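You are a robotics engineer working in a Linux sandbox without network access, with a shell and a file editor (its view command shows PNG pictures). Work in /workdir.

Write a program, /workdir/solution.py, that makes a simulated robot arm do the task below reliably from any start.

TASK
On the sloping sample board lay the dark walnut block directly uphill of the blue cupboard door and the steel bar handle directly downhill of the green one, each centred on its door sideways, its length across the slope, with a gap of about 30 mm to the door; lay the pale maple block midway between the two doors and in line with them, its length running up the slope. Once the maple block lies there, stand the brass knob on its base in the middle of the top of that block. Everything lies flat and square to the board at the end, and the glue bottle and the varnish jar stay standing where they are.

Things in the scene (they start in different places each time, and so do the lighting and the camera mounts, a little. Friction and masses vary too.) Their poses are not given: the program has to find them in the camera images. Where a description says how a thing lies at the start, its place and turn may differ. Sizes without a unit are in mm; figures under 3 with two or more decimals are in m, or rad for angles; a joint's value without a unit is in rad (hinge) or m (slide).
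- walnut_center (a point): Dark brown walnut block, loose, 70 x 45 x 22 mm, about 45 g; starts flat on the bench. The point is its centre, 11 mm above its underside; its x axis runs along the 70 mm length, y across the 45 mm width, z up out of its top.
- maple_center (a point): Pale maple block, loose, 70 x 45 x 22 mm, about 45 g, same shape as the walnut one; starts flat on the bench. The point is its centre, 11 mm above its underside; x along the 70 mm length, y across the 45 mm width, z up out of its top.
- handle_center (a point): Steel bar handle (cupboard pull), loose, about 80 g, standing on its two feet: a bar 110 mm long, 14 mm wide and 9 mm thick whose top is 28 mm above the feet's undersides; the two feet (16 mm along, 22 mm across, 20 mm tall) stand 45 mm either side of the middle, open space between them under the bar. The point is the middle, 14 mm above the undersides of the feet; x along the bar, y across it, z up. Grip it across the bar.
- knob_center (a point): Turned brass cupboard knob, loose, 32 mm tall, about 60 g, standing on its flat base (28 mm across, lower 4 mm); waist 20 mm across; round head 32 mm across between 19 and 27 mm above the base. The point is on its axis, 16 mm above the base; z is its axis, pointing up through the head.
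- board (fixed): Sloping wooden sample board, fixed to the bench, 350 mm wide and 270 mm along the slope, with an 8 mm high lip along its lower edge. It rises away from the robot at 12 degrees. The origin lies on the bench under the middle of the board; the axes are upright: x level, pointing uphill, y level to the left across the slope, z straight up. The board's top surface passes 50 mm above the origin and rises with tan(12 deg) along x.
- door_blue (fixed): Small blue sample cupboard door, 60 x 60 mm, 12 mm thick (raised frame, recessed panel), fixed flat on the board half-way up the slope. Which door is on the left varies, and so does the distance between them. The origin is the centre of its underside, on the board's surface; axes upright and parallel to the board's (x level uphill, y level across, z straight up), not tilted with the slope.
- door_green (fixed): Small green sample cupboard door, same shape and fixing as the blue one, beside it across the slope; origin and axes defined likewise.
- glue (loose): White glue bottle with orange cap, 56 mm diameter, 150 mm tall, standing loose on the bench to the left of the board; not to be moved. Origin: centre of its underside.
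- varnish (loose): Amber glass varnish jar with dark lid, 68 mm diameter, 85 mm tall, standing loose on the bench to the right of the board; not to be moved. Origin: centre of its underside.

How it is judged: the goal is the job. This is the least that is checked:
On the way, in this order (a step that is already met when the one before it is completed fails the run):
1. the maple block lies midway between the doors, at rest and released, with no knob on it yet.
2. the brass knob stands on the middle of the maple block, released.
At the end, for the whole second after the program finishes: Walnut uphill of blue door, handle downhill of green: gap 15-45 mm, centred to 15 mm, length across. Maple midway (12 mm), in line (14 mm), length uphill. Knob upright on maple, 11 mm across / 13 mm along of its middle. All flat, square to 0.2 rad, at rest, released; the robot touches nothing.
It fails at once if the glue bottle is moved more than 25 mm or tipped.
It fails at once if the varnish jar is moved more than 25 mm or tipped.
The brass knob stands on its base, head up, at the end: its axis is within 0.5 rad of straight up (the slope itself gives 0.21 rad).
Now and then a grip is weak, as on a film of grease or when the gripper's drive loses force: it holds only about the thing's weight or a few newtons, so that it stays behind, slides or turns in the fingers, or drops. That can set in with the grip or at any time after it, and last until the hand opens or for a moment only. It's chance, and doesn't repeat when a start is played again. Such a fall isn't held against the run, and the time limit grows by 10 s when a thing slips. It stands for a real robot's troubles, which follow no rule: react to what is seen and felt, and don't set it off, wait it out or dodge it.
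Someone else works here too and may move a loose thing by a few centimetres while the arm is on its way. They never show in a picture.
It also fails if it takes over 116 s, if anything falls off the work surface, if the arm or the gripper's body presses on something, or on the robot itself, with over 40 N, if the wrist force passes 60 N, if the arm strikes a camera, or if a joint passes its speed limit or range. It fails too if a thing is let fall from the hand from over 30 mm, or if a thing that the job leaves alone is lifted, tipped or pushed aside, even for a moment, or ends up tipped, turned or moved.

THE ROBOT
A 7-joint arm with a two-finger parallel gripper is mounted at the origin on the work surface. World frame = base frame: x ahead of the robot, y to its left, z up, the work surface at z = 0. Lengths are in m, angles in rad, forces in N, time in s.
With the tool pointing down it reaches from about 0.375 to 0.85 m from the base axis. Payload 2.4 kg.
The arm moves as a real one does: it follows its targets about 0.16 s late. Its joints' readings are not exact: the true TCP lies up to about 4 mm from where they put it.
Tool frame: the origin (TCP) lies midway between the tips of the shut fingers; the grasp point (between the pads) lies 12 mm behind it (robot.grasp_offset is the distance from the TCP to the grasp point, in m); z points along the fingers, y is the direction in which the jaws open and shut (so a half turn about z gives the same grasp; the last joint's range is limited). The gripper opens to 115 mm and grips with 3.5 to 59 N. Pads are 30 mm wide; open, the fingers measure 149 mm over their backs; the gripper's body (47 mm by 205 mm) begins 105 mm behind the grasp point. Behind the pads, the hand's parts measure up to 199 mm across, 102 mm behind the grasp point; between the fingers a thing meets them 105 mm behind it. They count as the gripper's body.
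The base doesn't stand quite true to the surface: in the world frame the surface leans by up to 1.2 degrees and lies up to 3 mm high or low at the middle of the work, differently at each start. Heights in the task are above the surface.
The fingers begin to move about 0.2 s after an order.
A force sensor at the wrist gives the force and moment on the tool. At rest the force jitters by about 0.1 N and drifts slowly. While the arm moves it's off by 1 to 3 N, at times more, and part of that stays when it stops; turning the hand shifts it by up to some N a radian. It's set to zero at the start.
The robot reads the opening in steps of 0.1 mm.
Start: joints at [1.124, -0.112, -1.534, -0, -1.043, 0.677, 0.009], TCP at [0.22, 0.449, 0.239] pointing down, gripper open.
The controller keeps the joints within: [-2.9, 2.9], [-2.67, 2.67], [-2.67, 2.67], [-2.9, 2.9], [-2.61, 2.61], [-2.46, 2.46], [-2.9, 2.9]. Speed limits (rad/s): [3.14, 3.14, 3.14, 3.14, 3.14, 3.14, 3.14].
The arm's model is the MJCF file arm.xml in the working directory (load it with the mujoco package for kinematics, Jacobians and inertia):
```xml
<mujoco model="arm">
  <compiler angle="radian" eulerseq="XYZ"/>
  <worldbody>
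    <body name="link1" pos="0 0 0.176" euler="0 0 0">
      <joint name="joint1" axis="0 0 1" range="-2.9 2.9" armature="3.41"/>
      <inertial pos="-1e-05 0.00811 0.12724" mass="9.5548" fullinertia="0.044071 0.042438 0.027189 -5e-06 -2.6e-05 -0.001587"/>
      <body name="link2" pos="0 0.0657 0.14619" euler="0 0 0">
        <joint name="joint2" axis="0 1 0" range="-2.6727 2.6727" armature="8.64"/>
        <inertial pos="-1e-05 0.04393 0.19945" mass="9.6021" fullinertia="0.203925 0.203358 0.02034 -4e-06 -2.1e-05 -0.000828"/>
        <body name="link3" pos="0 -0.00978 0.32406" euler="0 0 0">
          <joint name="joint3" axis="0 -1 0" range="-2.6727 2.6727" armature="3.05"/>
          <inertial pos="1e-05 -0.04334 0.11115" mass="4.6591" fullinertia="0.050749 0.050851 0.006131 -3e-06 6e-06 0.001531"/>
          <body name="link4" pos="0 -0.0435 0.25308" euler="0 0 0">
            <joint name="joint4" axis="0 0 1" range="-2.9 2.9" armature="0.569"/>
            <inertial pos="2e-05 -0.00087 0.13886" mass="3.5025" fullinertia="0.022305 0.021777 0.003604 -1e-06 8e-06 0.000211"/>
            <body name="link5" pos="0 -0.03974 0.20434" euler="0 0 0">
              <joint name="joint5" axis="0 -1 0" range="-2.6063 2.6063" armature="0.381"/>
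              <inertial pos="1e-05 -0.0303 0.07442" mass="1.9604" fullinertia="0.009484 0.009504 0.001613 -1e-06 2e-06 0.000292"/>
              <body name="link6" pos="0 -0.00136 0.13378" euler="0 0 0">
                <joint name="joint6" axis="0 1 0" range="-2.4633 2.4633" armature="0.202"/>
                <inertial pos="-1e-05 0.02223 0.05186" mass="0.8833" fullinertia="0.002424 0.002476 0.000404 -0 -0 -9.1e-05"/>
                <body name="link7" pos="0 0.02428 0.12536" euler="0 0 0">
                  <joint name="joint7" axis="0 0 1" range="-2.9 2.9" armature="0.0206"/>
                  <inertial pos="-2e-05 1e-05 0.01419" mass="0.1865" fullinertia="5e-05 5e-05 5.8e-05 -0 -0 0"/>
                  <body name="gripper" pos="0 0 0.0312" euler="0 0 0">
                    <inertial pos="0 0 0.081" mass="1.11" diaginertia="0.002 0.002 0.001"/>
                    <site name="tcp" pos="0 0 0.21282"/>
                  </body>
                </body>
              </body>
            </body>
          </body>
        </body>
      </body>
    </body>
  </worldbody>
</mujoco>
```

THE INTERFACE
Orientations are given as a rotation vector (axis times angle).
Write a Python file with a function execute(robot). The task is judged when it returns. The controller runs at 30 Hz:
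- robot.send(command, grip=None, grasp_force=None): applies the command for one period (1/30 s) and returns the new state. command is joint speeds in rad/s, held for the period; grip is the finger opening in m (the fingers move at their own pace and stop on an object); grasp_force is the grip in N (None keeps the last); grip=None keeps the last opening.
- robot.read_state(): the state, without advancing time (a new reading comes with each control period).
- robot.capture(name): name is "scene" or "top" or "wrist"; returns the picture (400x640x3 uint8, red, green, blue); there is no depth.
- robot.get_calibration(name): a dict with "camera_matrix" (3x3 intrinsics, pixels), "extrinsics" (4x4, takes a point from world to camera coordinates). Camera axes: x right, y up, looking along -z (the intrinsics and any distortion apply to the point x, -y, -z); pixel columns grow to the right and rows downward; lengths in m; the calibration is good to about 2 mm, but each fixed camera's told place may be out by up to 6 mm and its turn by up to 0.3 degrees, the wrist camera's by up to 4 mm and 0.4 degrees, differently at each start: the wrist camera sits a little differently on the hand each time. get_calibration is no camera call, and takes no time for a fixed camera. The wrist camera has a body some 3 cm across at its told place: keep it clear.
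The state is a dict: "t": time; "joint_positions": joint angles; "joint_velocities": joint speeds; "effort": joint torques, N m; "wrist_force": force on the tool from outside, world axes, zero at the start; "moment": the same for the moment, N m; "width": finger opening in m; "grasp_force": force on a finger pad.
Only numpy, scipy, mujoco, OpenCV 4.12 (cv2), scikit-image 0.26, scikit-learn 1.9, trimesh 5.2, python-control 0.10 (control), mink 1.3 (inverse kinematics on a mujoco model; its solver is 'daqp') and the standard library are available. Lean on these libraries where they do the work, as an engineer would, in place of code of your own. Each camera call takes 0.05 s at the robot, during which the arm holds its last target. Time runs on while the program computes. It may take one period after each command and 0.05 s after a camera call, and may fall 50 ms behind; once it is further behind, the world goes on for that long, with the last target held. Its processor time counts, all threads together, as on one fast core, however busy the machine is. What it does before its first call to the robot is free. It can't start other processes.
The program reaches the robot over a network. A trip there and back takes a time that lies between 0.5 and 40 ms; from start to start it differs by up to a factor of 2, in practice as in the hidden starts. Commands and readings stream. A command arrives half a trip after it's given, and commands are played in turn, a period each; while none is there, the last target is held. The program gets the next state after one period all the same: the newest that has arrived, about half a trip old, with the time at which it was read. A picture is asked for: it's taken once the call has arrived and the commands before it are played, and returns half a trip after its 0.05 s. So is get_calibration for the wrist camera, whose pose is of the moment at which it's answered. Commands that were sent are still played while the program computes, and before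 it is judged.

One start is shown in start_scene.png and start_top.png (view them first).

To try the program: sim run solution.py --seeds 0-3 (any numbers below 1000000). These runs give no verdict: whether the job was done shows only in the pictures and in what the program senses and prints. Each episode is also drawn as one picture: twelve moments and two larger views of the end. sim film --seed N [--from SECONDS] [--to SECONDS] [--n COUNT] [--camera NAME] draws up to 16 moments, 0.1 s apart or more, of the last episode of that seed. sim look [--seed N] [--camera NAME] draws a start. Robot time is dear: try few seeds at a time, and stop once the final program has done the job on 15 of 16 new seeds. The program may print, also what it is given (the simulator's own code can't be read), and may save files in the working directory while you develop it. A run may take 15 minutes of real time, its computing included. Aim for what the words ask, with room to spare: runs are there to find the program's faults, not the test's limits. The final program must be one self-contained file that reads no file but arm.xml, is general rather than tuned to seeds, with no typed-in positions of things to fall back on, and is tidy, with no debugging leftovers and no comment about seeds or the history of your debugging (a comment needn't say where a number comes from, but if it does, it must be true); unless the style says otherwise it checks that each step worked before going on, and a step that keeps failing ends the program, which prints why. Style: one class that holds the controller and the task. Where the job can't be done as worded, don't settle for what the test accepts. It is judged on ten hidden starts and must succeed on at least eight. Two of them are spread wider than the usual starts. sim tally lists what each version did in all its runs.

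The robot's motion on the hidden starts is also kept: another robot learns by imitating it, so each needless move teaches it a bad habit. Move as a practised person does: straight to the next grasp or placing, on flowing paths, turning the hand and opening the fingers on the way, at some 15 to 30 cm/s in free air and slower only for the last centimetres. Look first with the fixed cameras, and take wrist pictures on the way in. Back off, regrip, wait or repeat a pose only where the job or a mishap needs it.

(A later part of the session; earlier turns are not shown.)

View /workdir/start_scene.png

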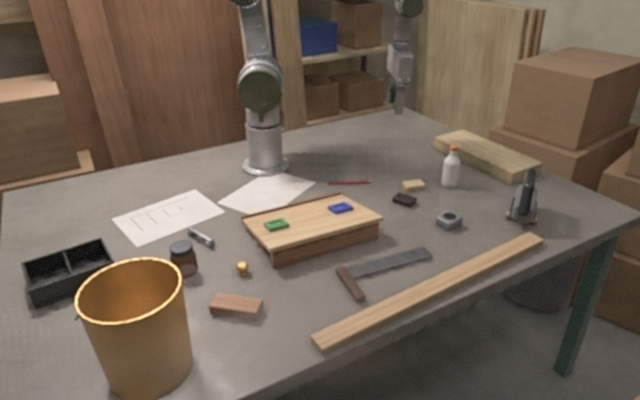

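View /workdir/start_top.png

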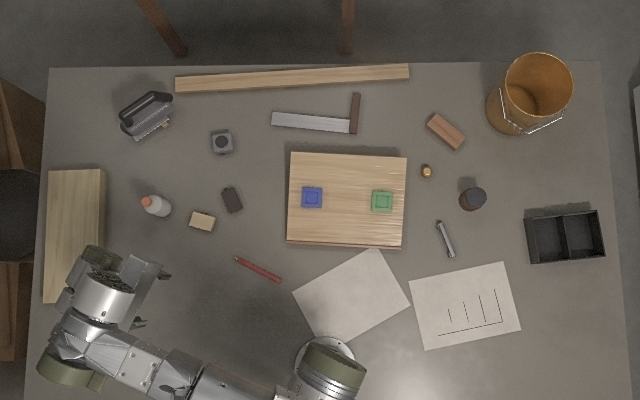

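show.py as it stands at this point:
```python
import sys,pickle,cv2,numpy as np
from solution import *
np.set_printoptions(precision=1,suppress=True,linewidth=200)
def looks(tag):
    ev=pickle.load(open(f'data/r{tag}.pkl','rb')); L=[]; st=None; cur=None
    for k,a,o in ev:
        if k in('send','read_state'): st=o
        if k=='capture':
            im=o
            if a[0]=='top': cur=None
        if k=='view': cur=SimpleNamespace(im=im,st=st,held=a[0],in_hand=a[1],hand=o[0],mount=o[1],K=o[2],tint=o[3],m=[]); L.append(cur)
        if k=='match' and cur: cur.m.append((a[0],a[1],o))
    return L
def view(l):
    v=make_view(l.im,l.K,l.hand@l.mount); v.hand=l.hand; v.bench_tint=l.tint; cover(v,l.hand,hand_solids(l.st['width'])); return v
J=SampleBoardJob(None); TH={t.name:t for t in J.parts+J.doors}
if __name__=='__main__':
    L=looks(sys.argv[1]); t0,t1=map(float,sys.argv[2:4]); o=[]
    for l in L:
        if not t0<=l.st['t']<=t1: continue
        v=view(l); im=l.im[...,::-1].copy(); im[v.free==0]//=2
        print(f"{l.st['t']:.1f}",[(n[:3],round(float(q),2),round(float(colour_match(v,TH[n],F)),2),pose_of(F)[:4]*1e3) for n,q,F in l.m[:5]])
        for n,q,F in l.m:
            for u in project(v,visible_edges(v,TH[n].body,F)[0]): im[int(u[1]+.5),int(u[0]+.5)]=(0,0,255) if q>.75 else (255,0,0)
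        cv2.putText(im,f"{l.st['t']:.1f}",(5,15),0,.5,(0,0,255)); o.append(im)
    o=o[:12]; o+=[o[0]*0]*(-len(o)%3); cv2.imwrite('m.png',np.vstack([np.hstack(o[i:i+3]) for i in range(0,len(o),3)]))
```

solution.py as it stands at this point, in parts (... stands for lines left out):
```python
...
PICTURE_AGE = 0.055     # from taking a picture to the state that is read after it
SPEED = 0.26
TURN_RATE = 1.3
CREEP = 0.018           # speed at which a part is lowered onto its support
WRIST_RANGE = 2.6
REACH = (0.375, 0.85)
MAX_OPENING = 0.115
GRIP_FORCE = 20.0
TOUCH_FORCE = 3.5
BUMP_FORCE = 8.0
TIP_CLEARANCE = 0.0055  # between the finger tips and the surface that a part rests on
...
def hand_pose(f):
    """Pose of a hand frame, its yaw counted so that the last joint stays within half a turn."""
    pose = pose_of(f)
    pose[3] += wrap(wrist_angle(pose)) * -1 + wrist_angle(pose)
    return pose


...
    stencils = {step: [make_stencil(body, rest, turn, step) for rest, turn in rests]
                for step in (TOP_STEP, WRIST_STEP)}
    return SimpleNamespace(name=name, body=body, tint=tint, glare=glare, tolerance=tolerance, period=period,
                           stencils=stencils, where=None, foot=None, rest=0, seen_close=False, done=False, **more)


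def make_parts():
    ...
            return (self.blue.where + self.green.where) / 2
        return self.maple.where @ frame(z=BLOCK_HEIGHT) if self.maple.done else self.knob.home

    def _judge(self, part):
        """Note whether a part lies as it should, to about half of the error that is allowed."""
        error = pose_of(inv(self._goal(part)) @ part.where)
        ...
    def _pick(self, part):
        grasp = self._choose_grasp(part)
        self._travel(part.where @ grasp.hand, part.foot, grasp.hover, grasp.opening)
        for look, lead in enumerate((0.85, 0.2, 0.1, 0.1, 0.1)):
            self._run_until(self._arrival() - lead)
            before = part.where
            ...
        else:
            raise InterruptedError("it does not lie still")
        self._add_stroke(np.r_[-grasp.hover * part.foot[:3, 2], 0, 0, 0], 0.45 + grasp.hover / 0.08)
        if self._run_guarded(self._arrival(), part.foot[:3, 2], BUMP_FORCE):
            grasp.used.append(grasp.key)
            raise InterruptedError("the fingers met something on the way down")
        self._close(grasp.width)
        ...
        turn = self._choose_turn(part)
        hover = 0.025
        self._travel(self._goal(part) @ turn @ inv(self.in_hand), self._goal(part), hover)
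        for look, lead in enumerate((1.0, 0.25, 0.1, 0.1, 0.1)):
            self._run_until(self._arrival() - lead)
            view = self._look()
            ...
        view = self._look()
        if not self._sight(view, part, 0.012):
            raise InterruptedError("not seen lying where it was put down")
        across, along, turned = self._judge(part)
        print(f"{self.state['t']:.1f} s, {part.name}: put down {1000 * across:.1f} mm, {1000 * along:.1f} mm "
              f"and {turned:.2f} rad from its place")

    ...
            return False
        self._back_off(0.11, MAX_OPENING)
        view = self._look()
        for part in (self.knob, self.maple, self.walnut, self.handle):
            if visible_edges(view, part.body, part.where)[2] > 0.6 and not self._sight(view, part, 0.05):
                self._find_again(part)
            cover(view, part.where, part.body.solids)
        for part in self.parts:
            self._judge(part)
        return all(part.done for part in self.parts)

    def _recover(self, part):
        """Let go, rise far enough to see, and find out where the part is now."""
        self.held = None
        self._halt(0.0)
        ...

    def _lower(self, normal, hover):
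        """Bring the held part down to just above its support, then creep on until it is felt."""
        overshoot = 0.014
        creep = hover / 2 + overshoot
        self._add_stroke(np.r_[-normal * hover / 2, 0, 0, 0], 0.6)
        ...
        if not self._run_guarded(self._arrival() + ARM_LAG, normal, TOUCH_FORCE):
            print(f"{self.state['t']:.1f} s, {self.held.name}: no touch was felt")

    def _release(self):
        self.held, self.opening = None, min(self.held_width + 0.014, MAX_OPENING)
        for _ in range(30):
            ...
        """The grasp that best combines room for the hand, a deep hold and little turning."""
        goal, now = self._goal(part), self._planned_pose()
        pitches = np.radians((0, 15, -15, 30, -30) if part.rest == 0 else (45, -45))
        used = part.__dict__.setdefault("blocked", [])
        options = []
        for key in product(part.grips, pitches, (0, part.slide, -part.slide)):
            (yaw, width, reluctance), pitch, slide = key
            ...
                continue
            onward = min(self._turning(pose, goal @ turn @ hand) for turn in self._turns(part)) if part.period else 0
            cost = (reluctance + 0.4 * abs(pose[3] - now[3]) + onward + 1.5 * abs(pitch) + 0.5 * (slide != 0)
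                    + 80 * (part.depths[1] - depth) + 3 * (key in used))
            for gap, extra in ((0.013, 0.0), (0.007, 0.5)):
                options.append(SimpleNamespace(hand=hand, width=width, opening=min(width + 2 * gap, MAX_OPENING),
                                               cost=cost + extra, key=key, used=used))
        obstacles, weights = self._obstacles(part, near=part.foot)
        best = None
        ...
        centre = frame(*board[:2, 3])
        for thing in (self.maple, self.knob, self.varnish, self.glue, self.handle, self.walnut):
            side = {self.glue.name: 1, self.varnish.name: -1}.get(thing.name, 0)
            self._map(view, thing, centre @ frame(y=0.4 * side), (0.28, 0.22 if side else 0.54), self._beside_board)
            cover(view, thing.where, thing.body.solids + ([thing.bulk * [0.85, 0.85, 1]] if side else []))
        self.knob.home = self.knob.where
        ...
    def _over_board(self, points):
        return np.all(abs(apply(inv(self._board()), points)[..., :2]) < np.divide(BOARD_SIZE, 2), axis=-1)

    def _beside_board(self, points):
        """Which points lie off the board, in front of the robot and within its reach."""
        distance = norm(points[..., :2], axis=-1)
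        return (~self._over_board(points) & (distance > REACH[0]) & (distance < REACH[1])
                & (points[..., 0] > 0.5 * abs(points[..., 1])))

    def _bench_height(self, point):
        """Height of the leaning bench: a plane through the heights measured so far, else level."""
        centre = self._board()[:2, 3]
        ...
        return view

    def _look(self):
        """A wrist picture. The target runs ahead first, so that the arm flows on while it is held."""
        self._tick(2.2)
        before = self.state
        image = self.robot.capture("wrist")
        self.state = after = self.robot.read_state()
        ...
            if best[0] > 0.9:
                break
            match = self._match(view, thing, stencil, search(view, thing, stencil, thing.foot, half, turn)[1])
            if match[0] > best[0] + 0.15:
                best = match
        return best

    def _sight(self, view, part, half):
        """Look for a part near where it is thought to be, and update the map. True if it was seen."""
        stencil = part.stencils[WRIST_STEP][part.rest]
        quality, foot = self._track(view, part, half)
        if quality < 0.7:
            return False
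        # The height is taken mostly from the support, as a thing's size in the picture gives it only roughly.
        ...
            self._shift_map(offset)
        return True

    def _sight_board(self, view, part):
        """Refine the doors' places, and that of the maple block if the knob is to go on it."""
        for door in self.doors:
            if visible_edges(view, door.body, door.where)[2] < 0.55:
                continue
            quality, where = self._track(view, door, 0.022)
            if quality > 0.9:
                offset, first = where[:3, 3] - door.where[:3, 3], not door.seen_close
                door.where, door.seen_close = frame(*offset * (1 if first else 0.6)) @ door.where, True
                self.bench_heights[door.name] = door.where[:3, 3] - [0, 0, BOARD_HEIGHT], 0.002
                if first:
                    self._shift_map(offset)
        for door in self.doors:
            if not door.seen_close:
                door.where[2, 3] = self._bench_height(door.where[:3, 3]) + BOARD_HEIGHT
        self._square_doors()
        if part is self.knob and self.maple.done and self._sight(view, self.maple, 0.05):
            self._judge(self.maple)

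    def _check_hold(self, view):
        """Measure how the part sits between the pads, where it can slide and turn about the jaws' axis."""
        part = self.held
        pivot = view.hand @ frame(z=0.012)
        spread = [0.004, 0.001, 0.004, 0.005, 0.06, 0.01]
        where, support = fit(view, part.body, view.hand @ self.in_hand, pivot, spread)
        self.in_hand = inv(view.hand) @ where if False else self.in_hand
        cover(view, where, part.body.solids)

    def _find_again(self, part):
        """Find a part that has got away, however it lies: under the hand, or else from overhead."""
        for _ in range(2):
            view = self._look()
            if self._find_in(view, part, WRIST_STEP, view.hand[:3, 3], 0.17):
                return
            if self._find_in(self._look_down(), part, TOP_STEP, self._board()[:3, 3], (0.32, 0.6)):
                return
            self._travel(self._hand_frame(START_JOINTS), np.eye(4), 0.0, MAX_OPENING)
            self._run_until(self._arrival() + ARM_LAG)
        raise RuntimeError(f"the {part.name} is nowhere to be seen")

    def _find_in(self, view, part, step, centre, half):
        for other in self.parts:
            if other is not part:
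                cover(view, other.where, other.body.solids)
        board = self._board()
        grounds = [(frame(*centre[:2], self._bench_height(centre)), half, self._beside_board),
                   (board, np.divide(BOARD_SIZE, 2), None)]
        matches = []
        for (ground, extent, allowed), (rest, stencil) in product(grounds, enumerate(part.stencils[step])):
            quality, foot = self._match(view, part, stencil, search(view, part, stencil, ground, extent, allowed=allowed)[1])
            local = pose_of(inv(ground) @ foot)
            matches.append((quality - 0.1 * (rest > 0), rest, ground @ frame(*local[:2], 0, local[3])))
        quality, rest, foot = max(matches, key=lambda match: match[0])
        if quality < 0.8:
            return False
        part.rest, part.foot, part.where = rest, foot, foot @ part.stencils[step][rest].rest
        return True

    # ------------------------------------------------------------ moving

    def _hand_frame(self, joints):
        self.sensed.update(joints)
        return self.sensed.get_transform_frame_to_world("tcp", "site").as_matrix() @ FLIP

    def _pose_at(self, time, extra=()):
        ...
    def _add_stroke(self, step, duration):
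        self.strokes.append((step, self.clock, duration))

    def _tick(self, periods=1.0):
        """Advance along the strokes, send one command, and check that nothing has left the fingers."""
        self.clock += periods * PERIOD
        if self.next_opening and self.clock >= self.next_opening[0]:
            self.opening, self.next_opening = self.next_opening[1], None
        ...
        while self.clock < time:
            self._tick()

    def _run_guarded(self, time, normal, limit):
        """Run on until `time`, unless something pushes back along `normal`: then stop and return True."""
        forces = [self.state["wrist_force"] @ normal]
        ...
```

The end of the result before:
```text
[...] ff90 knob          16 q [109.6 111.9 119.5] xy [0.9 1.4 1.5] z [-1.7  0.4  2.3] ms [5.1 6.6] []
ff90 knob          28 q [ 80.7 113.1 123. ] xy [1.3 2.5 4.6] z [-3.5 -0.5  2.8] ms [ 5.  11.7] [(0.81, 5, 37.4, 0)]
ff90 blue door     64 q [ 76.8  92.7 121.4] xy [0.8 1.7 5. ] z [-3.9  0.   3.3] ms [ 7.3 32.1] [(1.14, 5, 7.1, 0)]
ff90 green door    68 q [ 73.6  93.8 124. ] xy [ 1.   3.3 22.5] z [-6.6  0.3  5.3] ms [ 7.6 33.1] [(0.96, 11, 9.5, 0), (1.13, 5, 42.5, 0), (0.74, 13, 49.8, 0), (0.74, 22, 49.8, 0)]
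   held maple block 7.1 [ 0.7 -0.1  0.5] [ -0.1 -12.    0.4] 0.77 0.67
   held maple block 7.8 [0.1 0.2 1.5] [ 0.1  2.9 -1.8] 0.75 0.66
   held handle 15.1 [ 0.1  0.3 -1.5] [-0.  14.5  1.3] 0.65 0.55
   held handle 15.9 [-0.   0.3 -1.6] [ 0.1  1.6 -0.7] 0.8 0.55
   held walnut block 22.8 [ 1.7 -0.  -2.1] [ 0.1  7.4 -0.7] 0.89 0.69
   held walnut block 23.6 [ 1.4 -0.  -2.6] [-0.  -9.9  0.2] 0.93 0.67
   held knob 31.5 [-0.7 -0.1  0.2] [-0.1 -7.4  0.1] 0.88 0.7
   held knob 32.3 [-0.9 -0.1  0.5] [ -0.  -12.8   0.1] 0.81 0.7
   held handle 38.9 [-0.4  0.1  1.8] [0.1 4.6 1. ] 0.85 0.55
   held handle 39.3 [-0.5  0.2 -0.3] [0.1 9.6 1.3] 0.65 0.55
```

```bash
cd /workdir; cat > t11.py <<'E'
from show import *
np.set_printoptions(precision=1,suppress=True,linewidth=200)
L=looks(sys.argv[1]); o=[]
print(pose_of(L[0].mount)*1e3)
for n in('green door','blue door'):
  th=TH[n]; F=[F for l in L for m,q,F in l.m if m==n and q>1][0]
  for l in L:
    v=view(l)
    if l.held: cover(v,l.hand@l.in_hand,TH[l.held].body.solids)
    if visible_edges(v,th.body,F)[2]<.55: continue
    th.foot=F; q,G=J._track(v,th,.022); print(n,round(l.st['t'],1),round(q,2),pose_of(G)[:4]*1e3,'hand',pose_of(l.hand)[:4]*1e3,'rel',apply(inv(l.hand),G[:3,3])*1e3,np.abs(l.st['joint_velocities']).max().round(2))
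    im=cv2.resize(l.im[...,::-1],None,fx=2,fy=2); 
    for u in project(v,visible_edges(v,th.body,G)[0]): cv2.circle(im,tuple(((u+.5)*2).astype(int)),1,(0,0,255),-1)
    im=cv2.copyMakeBorder(im,200,200,200,200,0); c=((project(v,G[:3,3])+.5)*2).astype(int)+200; o.append(im[c[1]-190:c[1]+190,c[0]-190:c[0]+190])
o=o[:15]; o+=[o[0]*0]*(-len(o)%5); cv2.imwrite('m.png',np.vstack([np.hstack(o[i:i+5]) for i in range(0,len(o),5)]))
E
python t11.py 9d33
```

View /workdir/m.png

```text
[ -72.9   21.6  192.4 1569.2   -0.8 -232.8]
green door 2.8 1.07 [476.6 162.4  49.3 143.1] hand [  410.7   373.1   183.4 -2475.1] rel [  79.4  206.2 -133.8] 0.25
green door 15.1 1.06 [478.6 159.8  52.6 126.9] hand [  453.1    17.4   135.5 -1565.9] rel [-140.6   12.8  -88.7] 0.71
green door 15.9 1.22 [478.8 160.4  52.  134.7] hand [  403.8   141.2   100.3 -1442.3] rel [ -9.2  64.6 -63.8] 0.26
green door 17.4 1.26 [477.8 160.5  50.6 136.3] hand [  410.7   148.9    47.9 -1437.3] rel [ -2.6  67.1 -11.6] 0.02
green door 22.7 1.13 [479.3 161.4  50.8 140.9] hand [  522.6   165.1   148.2 -1247.9] rel [-12.1 -54.8 -90.7] 0.81
green door 23.5 1.24 [477.8 160.3  52.7 126.6] hand [  485.3    46.3   110.6 -1435.8] rel [-114.    -4.8  -58.1] 0.25
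green door 25.1 0.96 [478.4 155.8  50.4 145.3] hand [  493.8    43.9    54.4 -1437.2] rel [-112.9   -1.2   -3.8] 0.02
green door 31.7 1.2 [478.2 160.4  52.4 131. ] hand [  478.1    38.2   128.9 -1452.1] rel [-121.    -1.8  -78.1] 0.21
green door 33.3 0.97 [477.7 159.6  50.6 137.9] hand [  489.3    41.6    78.8 -1450.2] rel [-118.4   -3.4  -28.4] 0.02
green door 34.4 1.27 [478.  160.   51.8 138.5] hand [  473.5    40.5   147.5 -1448.5] rel [-117.8   -1.1  -98. ] 0.01
blue door 6.9 1.29 [509.  -68.9  48.  138.5] hand [  522.2    73.4   162.9 -2851.5] rel [  69.5  130.1 -108.9] 0.62
blue door 10.8 1.23 [508.8 -69.2  47.6 129.4] hand [  602.8  -196.8   132.2 -2275.2] rel [ -31.4 -158.7  -78. ] 1.64
blue door 23.5 0.79 [509.8 -71.9  50.4 143.7] hand [  485.3    46.3   110.6 -1435.8] rel [120.4  -4.9 -60.7] 0.25
blue door 30.9 1.21 [510.4 -74.2  47.5 132.3] hand [  427.    -89.4   168.4 -1478.2] rel [  -7.4   67.4 -131.2] 0.73
blue door 34.4 0.75 [508.1 -57.4  49.6 134.4] hand [  473.5    40.5   147.5 -1448.5] rel [ 101.6    1.7 -100.2] 0.01
Traceback (most recent call last):
  File "/workdir/t11.py", line 15, in <module>
    o=o[:15]; o+=[o[0]*0]*(-len(o)%5); cv2.imwrite('m.png',np.vstack([np.hstack(o[i:i+5]) for i in range(0,len(o),5)]))
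                                                                      ~~~~~~~~~^^^^^^^^^^
ValueError: all the input array dimensions except for the concatenation axis must match exactly, but along dimension 0, the array at index 0 has size 380 and the array at index 1 has size 0
```

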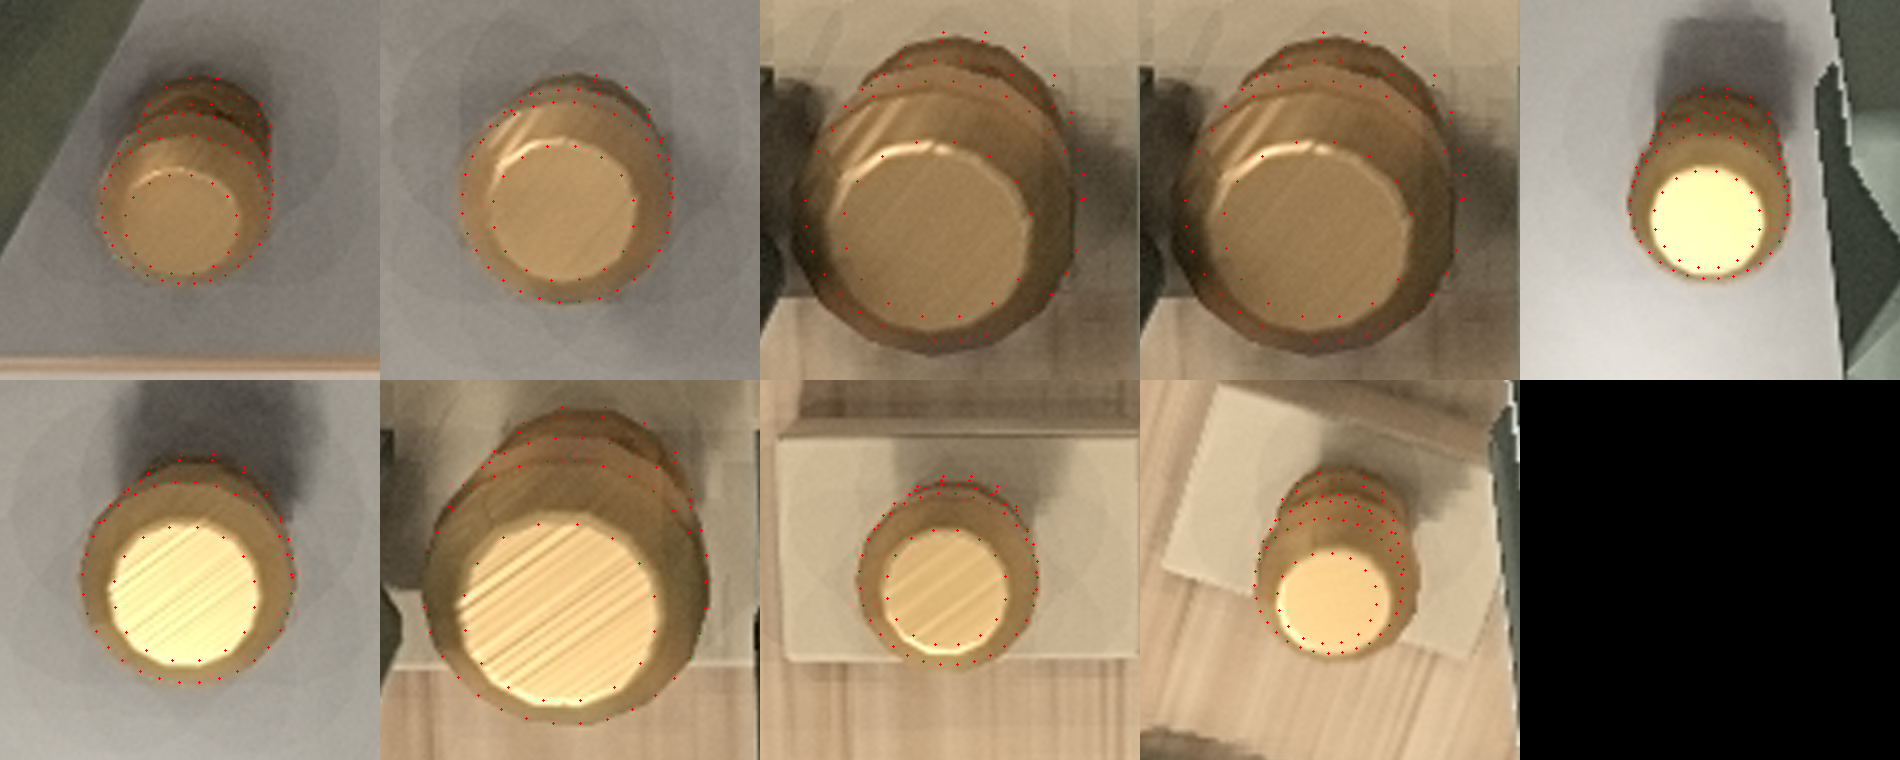

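```bash
cd /workdir; cat > t12.py <<'E'
from show import *
from scipy.interpolate import CubicHermiteSpline, CubicSpline
np.set_printoptions(precision=1,suppress=True,linewidth=200)
for tag in sys.argv[1:]:
  ev=pickle.load(open(f'data/r{tag}.pkl','rb')); S={o['t']:o for k,a,o in ev if k in('send','read_state')}; T=np.array(sorted(S))
  sp=CubicHermiteSpline(T,[S[t]['joint_positions'] for t in T],[S[t]['joint_velocities'] for t in T])
  L=looks(tag)
  for n in('green door','blue door'):
    th=TH[n]; F=[F for l in L for m,q,F in l.m if m==n and q>1][0]; R=[]
    for l in L:
        v=view(l)
        if l.held: cover(v,l.hand@l.in_hand,TH[l.held].body.solids)
        if visible_edges(v,th.body,F)[2]<.75: continue
        th.foot=F; q,G=J._track(v,th,.022)
        if q<1: continue
        rel=apply(inv(l.hand),G[:3,3]); t=l.st['t']; P=lambda dt:apply(J._hand_frame(sp(t-dt)),rel)
        R.append((t,G[:3,3],P(.055),(P(.05)-P(.06))/.01))
    slow=[r[2] for r in R if norm(r[3][:2])<.1]
    if not slow: continue
    ref=np.median(slow,0)
    for t,g,p,v in R:
        i=np.searchsorted(T,t)
        if norm(v[:2])>.1: print(tag,n,round(t,1),'gaps',np.diff(T[i-2:i+2])*1e3,'v',round(norm(v[:2]),2),'lin',(g-ref)*1e3,'herm',(p-ref)*1e3,'age',round(55+1e3*(p-ref)[:2]@v[:2]/(v[:2]@v[:2])))
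import solution
ev=pickle.load(open(f'data/rff90.pkl','rb')); S=[o for k,a,o in ev if k in('send','read_state')]
P=np.array([J._hand_frame(s['joint_positions'])[:3,3] for s in S]); T=np.array([s['t'] for s in S])
im=np.full((900,1800,3),255,np.uint8)
v=norm(np.diff(P,axis=0),axis=1)/np.maximum(np.diff(T),1e-3); F=np.array([s['wrist_force'][2] for s in S])
for row,t0 in((440,0),(890,18)):
  for y in(.1,.2,.3): cv2.line(im,(0,int(row-y*1000)),(1800,int(row-y*1000)),(200,200,200))
  for val,c in((v,(0,0,255)),(P[1:,2],(255,0,0)),(F[1:]/100+.05,(0,150,0))): cv2.polylines(im,[np.int32(np.c_[(T[1:]-t0)*100,row-val*1000])],False,c,1,cv2.LINE_AA)
cv2.imwrite('m.png',im)
E
python t12.py 9d33 ff90
```

View /workdir/m.png

```text
9d33 green door 2.8 gaps [33.3 83.4 33.3] v 0.1 lin [-1.8  1.9 -2.1] herm [-1.4  1.6 -1.7] age 34
ff90 green door 31.5 gaps [33.4 75.  33.3] v 0.27 lin [ 0.1  0.4 -1.3] herm [-0.   0.5 -1.3] age 53
ff90 green door 36.7 gaps [33.3 83.3 33.4] v 0.24 lin [ 0.8  1.7 -0.7] herm [ 0.6  1.6 -0.5] age 60
ff90 blue door 15.1 gaps [33.3 75.  33.4] v 0.28 lin [ 0.4 -0.6  0.4] herm [ 0.4 -0.7  0.4] age 52
ff90 blue door 57.6 gaps [ 33.4  83.3 150. ] v 0.23 lin [-0.1  1.6 -0.6] herm [-0.3  1.7 -0.4] age 61
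```

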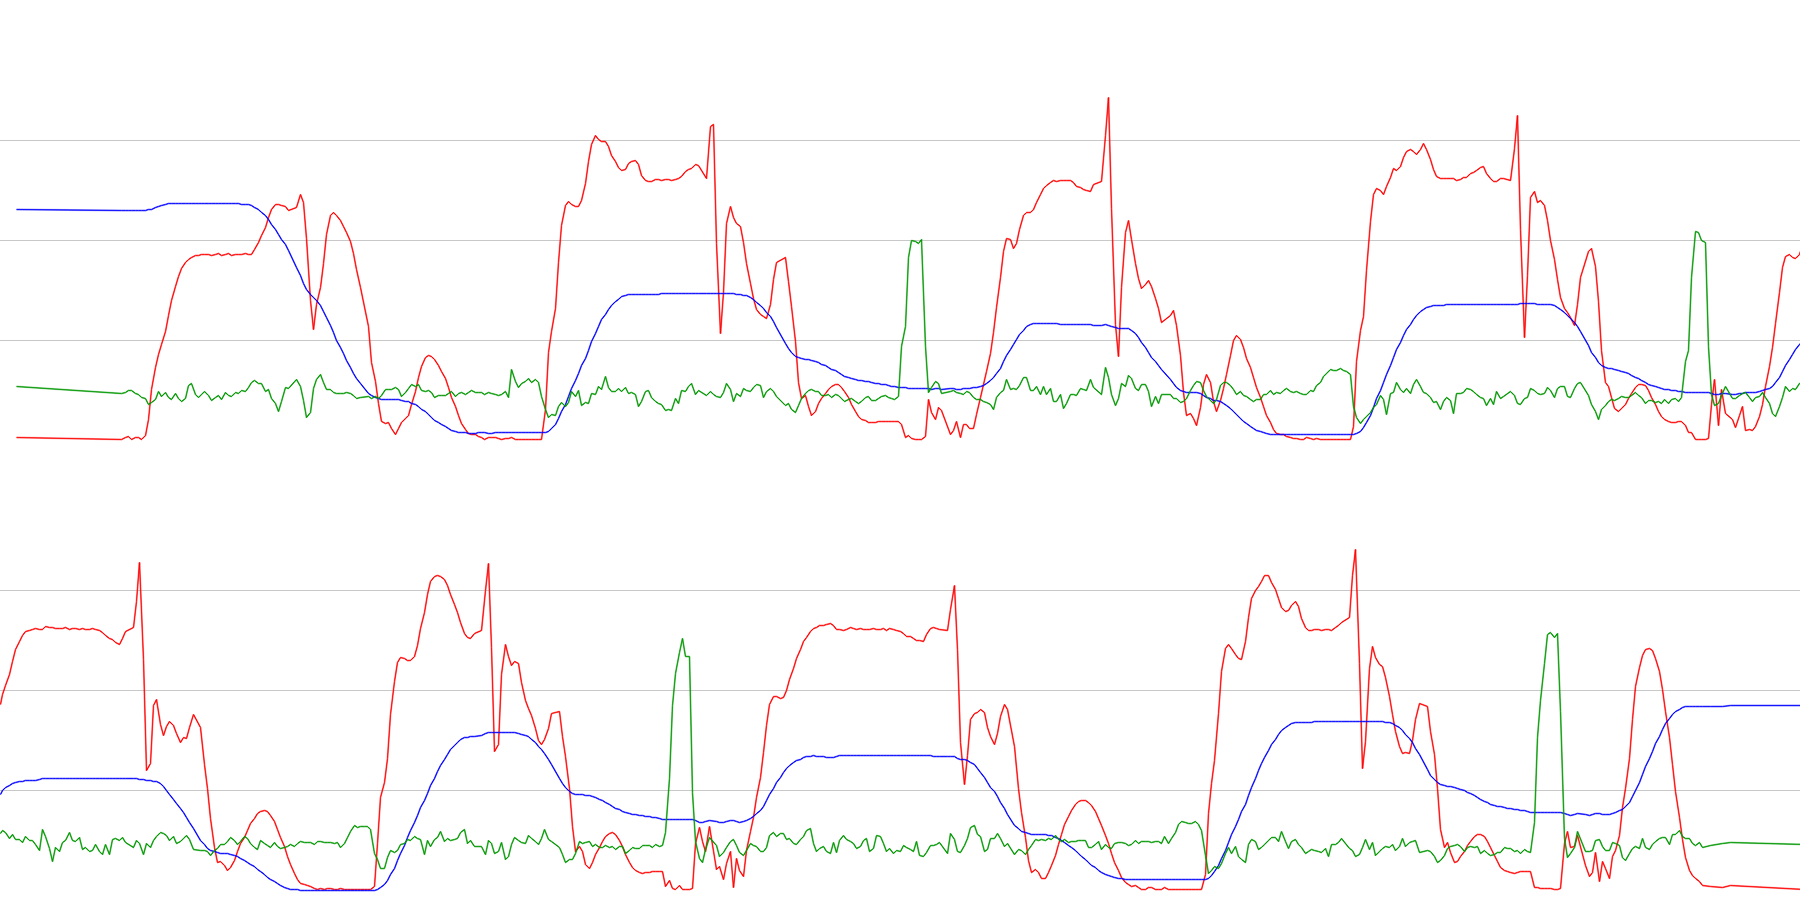

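```bash
cd /workdir; python - <<'E'
s=open('solution.py').read()
def rep(a,b):
    global s
    assert s.count(a)==1,(s.count(a),a); s=s.replace(a,b)
def block(a,b,new):
    global s
    i=s.index(a); j=s.index(b,i); s=s[:i]+new+s[j:]
rep("CREEP = 0.018 ","CREEP = 0.015 ")
rep("    pose[3] += wrap(wrist_angle(pose)) * -1 + wrist_angle(pose)\n","    pose[3] += wrist_angle(pose) - wrap(wrist_angle(pose))\n")
rep("(0.85, 0.2, 0.1, 0.1, 0.1)","(0.7, 0.36, 0.1, 0.1, 0.1)")
rep("(1.0, 0.25, 0.1, 0.1, 0.1)","(0.75, 0.36, 0.1, 0.1, 0.1)")
rep('''        """A wrist picture. The target runs ahead first, so that the arm flows on while it is held."""
        self._tick(2.2)
''','''        """A wrist picture, with the hand's frame at the moment it was taken and the fingers masked out."""
        self._tick()
''')
rep("def _tick(self, periods=1.0):","def _tick(self):")
rep("self.clock += periods * PERIOD","self.clock += PERIOD")
block("    def _judge","    def _pick",'''    def _judge(self, part, limit=0.007):
        """Note whether a part lies as it should. Returns its errors along, across and in turn."""
        error = pose_of(inv(self._goal(part)) @ part.where)
        turn = wrap(error[3], part.period) if part.period else 0.0
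        part.done = bool(abs(error[:2]).max() < limit and abs(error[2]) < 0.012 and abs(turn) < 0.12
                         and norm(error[4:]) < 0.15 and (part is not self.knob or self.maple.done))
        return error[0], error[1], turn

''')
rep('''        if self._run_guarded(self._arrival(), part.foot[:3, 2], BUMP_FORCE):
            grasp.used.append(grasp.key)''','''        if self._run_guarded(self._arrival(), part.foot[:3, 2]):
            part.blocked.append(grasp.key)''')
rep('''        used = part.__dict__.setdefault("blocked", [])\n''','')
rep("3 * (key in used)","3 * (key in part.blocked)")
rep("key=key, used=used)","key=key)")
rep("seen_close=False, done=False, **more)","seen_close=False, done=False,\n                           blocked=[], **more)")
rep("across, along, turned = self._judge(part)","along, across, turned = self._judge(part)")
rep("{1000 * across:.1f} mm, {1000 * along:.1f} mm","{1000 * along:.1f} mm, {1000 * across:.1f} mm")
block("        for part in (self.knob, self.maple, self.walnut, self.handle):","    def _recover",'''        for part in (self.knob, self.maple, self.walnut, self.handle):
            in_sight = visible_edges(view, part.body, part.where)[2] > 0.75
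            if in_sight and not self._sight(view, part, 0.05) and colour_match(view, part, part.where) < 0.15:
                self._find_again(part)
            cover(view, part.where, part.body.solids)
        for part in self.parts:
            self._judge(part, 0.010)
        return all(part.done for part in self.parts)

''')
block("        overshoot = 0.014","    def _release",'''        creep = hover / 2 + 0.014
        touch_level = self._planned_pose()[:3] @ normal - hover
        self._add_stroke(np.r_[-normal * hover / 2, 0, 0, 0], 0.6)
        self._add_stroke(np.r_[-normal * creep, 0, 0, 0], creep / CREEP + 0.5)
        if not self._run_guarded(self._arrival() + ARM_LAG, normal, touch_level + 0.008):
            print(f"{self.state['t']:.1f} s, {self.held.name}: no touch was felt")

''')
block("    def _run_guarded","    def _halt",'''    def _run_guarded(self, time, normal, touch_level=-np.inf):
        """Run on until `time`, unless something pushes back along `normal`: then stop and return True.

        Below touch_level along the normal a light touch is enough.
        """
        forces = [self.state["wrist_force"] @ normal]
        while self.clock < time:
            self._tick()
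            forces.append(self.state["wrist_force"] @ normal)
            low = self._hand_frame(self.state["joint_positions"])[:3, 3] @ normal < touch_level
            if forces[-1] - np.median(forces[-15:]) > (TOUCH_FORCE if low else BUMP_FORCE):
                self._halt(ARM_LAG + PERIOD)
                return True
        return False

''')
rep("TOUCH_FORCE = 3.5","TOUCH_FORCE = 3.0")
rep('''            self._map(view, thing, centre @ frame(y=0.4 * side), (0.28, 0.22 if side else 0.54), self._beside_board)''',
'''            self._map(view, thing, centre @ frame(y=0.4 * side), (0.28, 0.22 if side else 0.54), self._beside_board)''')
block("    def _beside_board","    def _bench_height",'''    def _on_bench(self, points):
        """Which points lie off the board, in front of the robot and within its reach."""
        distance = norm(points[..., :2], axis=-1)
        return (~self._over_board(points) & (distance > REACH[0]) & (distance < REACH[1])
                & (points[..., 0] > 0.5 * abs(points[..., 1])))

    def _beside_board(self, points):
        return self._on_bench(points) & (abs(apply(inv(self._board()), points)[..., 1]) > BOARD_SIZE[1] / 2)

''')
rep("self._bench_height(centre)), half, self._beside_board)","self._bench_height(centre)), half, self._on_bench)")
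rep("            if match[0] > best[0] + 0.15:","            if match[0] > max(best[0] + 0.15, 0.8 * thing.done):")
block("    def _sight_board","    def _find_again",'''    def _sight_board(self, view, part):
        """Refine the doors' places, and that of the maple block if the knob is to go on it."""
        for door in self.doors:
            share = visible_edges(view, door.body, door.where)[2]
            if share < 0.6:
                continue
            quality, where = self._track(view, door, 0.022)
            if quality > 0.95:
                offset, first = where[:3, 3] - door.where[:3, 3], not door.seen_close
                gain = 1 if first else 0.6 if share > 0.75 else 0.25
                door.where, door.seen_close = frame(*gain * offset) @ door.where, True
                self.bench_heights[door.name] = door.where[:3, 3] - [0, 0, BOARD_HEIGHT], 0.002
                if first:
                    self._shift_map(offset)
        for door in self.doors:
            if not door.seen_close:
                door.where[2, 3] = self._bench_height(door.where[:3, 3]) + BOARD_HEIGHT
        self._square_doors()
        if part is self.knob and self.maple.done and visible_edges(view, self.maple.body, self.maple.where)[2] > 0.6:
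            self._sight(view, self.maple, 0.05)
            self._judge(self.maple, 0.010)

    def _check_hold(self, view):
        """Measure how the part sits between the pads, where it can slide and turn about the jaws' axis."""
        body, pivot = self.held.body, view.hand @ frame(z=0.010)
        expected = view.hand @ self.in_hand

        def measure(sunk, pitch):
            guess = pivot @ frame(z=-sunk, lean_y=pitch) @ inv(pivot) @ expected
            return fit(view, body, guess, pivot, [0.005, 0.0005, 0.004, 0.003, 0.08, 0.005])

        where, support = measure(0, 0)
        if support < 0.5:
            others = [measure(*slip) for slip in product((0.0, 0.009), np.radians((0, 15, -15, 30, -30, 50, -50)))]
            where, support = max(others, key=lambda match: match[1])
        if support > 0.5:
            slip = pose_of(inv(pivot) @ where @ inv(expected) @ pivot)
            if abs(slip[2]) > 0.005 or abs(slip[5]) > 0.12:
                print(f"{self.state['t']:.1f} s, {self.held.name}: it has slid {-1000 * slip[2]:.0f} mm "
                      f"and turned {slip[5]:.2f} rad in the fingers")
                self.in_hand = inv(view.hand) @ where
            else:
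                self.in_hand = frame(x=slip[0]) @ self.in_hand
        cover(view, view.hand @ self.in_hand, body.solids)

''')
block("    def _find_again","    # ------------------------------------------------------------ moving",'''    def _find_again(self, part):
        """Find a part that has got away, however it lies: under the hand, or else from overhead."""
        for _ in range(2):
            view = self._look()
            if self._sight(view, part, 0.03, 0.95) or self._find_in(view, part, WRIST_STEP, view.hand[:3, 3], 0.17):
                return
            if self._find_in(self._look_down(), part, TOP_STEP, self._board()[:3, 3], (0.32, 0.6)):
                return
            self._travel(self._hand_frame(START_JOINTS), np.eye(4), 0.0, MAX_OPENING)
            self._run_until(self._arrival() + ARM_LAG)
        raise RuntimeError(f"the {part.name} is nowhere to be seen")

    def _find_in(self, view, part, step, centre, half):
        board = self._board()
        grounds = [(frame(*centre[:2], self._bench_height(centre)), half, self._on_bench),
                   (board, np.divide(BOARD_SIZE, 2), None)]
        if part is self.knob:
            grounds.append((self.maple.where @ frame(z=BLOCK_HEIGHT), (0.035, 0.022), None))
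        else:
            for other in self.parts:
                if other is not part:
                    cover(view, other.where, other.body.solids)
        matches = []
        for (ground, extent, allowed), (rest, stencil) in product(grounds, enumerate(part.stencils[step])):
            score, foot = search(view, part, stencil, ground, extent, allowed=allowed)
            quality, foot = self._match(view, part, stencil, foot)
            if quality > 0.75 and colour_match(view, part, foot @ stencil.rest) > 0.3:
                local = pose_of(inv(ground) @ foot)
                matches.append((quality + 0.3 * score - 0.1 * (rest > 0), rest, ground @ frame(*local[:2], 0, local[3])))
        if matches:
            _, part.rest, part.foot = max(matches, key=lambda match: match[0])
            part.where, part.seen_close = part.foot @ part.stencils[step][part.rest].rest, step == WRIST_STEP
        return bool(matches)

''')
rep("def _sight(self, view, part, half):","def _sight(self, view, part, half, least=0.7):")
rep("if quality < 0.7:","if quality < least:")
open('solution.py','w').write(s)
E
OMP_NUM_THREADS=1 python t8.py | awk 'NF>5' ; cat solution.py devtail.py > dev.py; sim run dev.py --seeds 3-6
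```

View /workdir/m2.png

```text
2 1.04 0.026 off 10  wal w0.07 o0.096 p0.00 s0 c1.3 T2.0; map w0.07 o0.096 p0.00 s0 c1.5 T2.6;
3 1.13 0.035 off 6  han w0.014 o0.040 p0.52 s0 c1.6 T2.4;
10 1.09 0.030 off -0  wal w0.045 o0.071 p0.00 s0.01 c1.3 T2.1;
12 1.03 0.034 off 4  han w0.014 o0.040 p0.26 s0 c1.0 T2.5;
15 1.07 0.029 off 7  han w0.014 o0.040 p0.26 s0 c1.4 T2.4;
22 1.24 0.029 off -3  map w0.07 o0.096 p0.00 s0 c1.7 T2.5;
24 1.10 0.029 off -1  han w0.014 o0.040 p0.26 s0 c1.5 T2.2;
37 0.92 0.026 off 2  wal w0.07 o0.096 p0.00 s0 c1.4 T4.4;
48 0.92 0.026 off -4  wal w0.045 o0.071 p0.00 s0.01 c1.0 T2.4;
53 0.95 0.026 off -6  map w0.07 o0.096 p0.00 s0 c1.1 T2.3;
56 0.93 0.026 off 12  han w0.014 o0.040 p0.52 s0.015 c3.2 T2.4;
57 0.93 0.025 off -9  map w0.07 o0.096 p0.00 s0 c1.3 T2.2;
64 0.91 0.026 off -7  han w0.014 o0.040 p0.00 s-0.015 c1.4 T4.7;
66 0.91 0.026 off 11  map w0.07 o0.096 p0.00 s0 c1.5 T2.4;
70 0.93 0.025 off -11  map w0.045 o0.059 p0.00 s-0.01 c2.2 T4.2;
71 0.94 0.026 off 1  wal w0.045 o0.071 p0.26 s0 c1.4 T2.4;
seed 3: ran (39.18 s, 0.86 s of it while the program computed)
  peaks (forces smoothed over 0.04 s; joint_speed as a share of its limit): {'wrist_N': 13.55, 'joint_speed': 0.57}; upsets: ['maple was moved 25 mm at 11.4 s']
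  printed:
       grasp handle [3.142 0.014 0.   ] pitch 0.52 slide 0 open 0.040 cost 1.63
    9.8 s, handle: put down 0.8 mm, 1.5 mm and 0.01 rad from its place
       grasp walnut block [0.    0.045 0.   ] pitch 0.00 slide 0 open 0.071 cost 1.09
    14.3 s, walnut block: it slipped out of the fingers
       grasp walnut block [0.    0.045 0.   ] pitch 0.00 slide 0 open 0.071 cost 0.59
    21.3 s, walnut block: put down -0.2 mm, -0.6 mm and -0.00 rad from its place
       grasp maple block [0.    0.045 0.   ] pitch 0.00 slide 0 open 0.071 cost 0.71
    29.0 s, maple block: put down 1.1 mm, -0.0 mm and 0.01 rad from its place
       grasp knob [3.142 0.031 0.   ] pitch 0.00 slide 0 open 0.057 cost 0.01
    36.6 s, knob: put down 0.9 mm, -0.5 mm and 0.00 rad from its place
    37.9 s: all four parts are in place
    log 6e56
seed 4: ran (36.33 s, 1.23 s of it while the program computed)
  peaks (forces smoothed over 0.04 s; joint_speed as a share of its limit): {'wrist_N': 19.3, 'joint_speed': 0.33}
  printed:
       grasp walnut block [3.142 0.045 0.   ] pitch 0.00 slide 0 open 0.071 cost 0.27
    9.6 s, walnut block: put down 0.6 mm, 0.3 mm and 0.00 rad from its place
       grasp handle [3.142 0.014 0.   ] pitch 0.00 slide 0 open 0.040 cost 1.03
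    18.0 s, handle: put down -0.2 mm, -2.0 mm and 0.01 rad from its place
       grasp maple block [3.142 0.045 0.   ] pitch 0.00 slide 0 open 0.071 cost 0.71
    26.6 s, maple block: put down -0.5 mm, 1.2 mm and 0.01 rad from its place
       grasp knob [4.32  0.031 0.   ] pitch 0.00 slide 0 open 0.057 cost 0.52
    33.7 s, knob: put down -1.1 mm, -0.2 mm and 0.00 rad from its place
    35.0 s: all four parts are in place
    log 3f46
seed 5: ran (47.9 s, 1.31 s of it while the program computed)
  peaks (forces smoothed over 0.04 s; joint_speed as a share of its limit): {'wrist_N': 14.96, 'joint_speed': 0.42}
  printed:
       grasp walnut block [0.    0.045 0.   ] pitch 0.00 slide 0 open 0.071 cost 1.19
    4.8 s, walnut block: the fingers closed to 71 mm
       grasp walnut block [0.    0.045 0.   ] pitch 0.00 slide 0 open 0.071 cost 0.69
    7.3 s, walnut block: the fingers met something on the way down
       grasp walnut block [0.    0.045 0.   ] pitch 0.00 slide 0.01 open 0.071 cost 1.19
    9.8 s, walnut block: the fingers met something on the way down
       grasp walnut block [0.    0.045 0.   ] pitch 0.00 slide -0.01 open 0.071 cost 1.19
    12.5 s, walnut block: the fingers closed to 71 mm
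       grasp walnut block [0.    0.045 0.   ] pitch 0.00 slide -0.01 open 0.071 cost 1.20
    19.8 s, walnut block: put down -1.0 mm, -0.3 mm and -0.00 rad from its place
       grasp maple block [0.    0.045 0.   ] pitch 0.00 slide 0 open 0.071 cost 0.71
    26.2 s, maple block: it has slid 7 mm and turned -0.00 rad in the fingers
    28.7 s, maple block: put down 0.7 mm, 0.4 mm and 0.01 rad from its place
       grasp handle [3.142 0.014 0.   ] pitch 0.00 slide 0 open 0.040 cost 0.67
    36.7 s, handle: put down -1.6 mm, -1.2 mm and 0.01 rad from its place
       grasp knob [4.32  0.031 0.   ] pitch 0.00 slide 0 open 0.057 cost 0.13
    45.3 s, knob: put down 0.6 mm, -0.6 mm and 0.00 rad from its place
    46.5 s: all four parts are in place
    log b7a7
seed 6: ran (38.18 s, 0.86 s of it while the program computed)
  peaks (forces smoothed over 0.04 s; joint_speed as a share of its limit): {'wrist_N': 15.92, 'joint_speed': 0.58}
  printed:
       grasp walnut block [3.142 0.045 0.   ] pitch 0.00 slide 0 open 0.071 cost 0.70
    4.7 s, walnut block: it slipped out of the fingers
       grasp walnut block [3.142 0.045 0.   ] pitch 0.00 slide 0 open 0.071 cost 0.30
    12.3 s, walnut block: put down 1.3 mm, -1.2 mm and 0.00 rad from its place
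       grasp handle [3.142 0.014 0.   ] pitch 0.00 slide 0 open 0.040 cost 0.68
    20.2 s, handle: put down -0.7 mm, -0.7 mm and -0.00 rad from its place
       grasp maple block [3.142 0.045 0.   ] pitch 0.00 slide 0 open 0.071 cost 0.71
    27.9 s, maple block: put down 1.9 mm, 1.4 mm and 0.00 rad from its place
       grasp knob [3.142 0.031 0.   ] pitch 0.00 slide 0 open 0.057 cost 0.01
    35.6 s, knob: put down -0.6 mm, 1.1 mm and 0.00 rad from its place
    36.9 s: all four parts are in place
    log 0085
seed 3 drawn, picture: /workdir/pics/film_19_3.png
seed 4 drawn, picture: /workdir/pics/film_19_4.png
seed 5 drawn, picture: /workdir/pics/film_19_5.png
seed 6 drawn, picture: /workdir/pics/film_19_6.png
4 run
```

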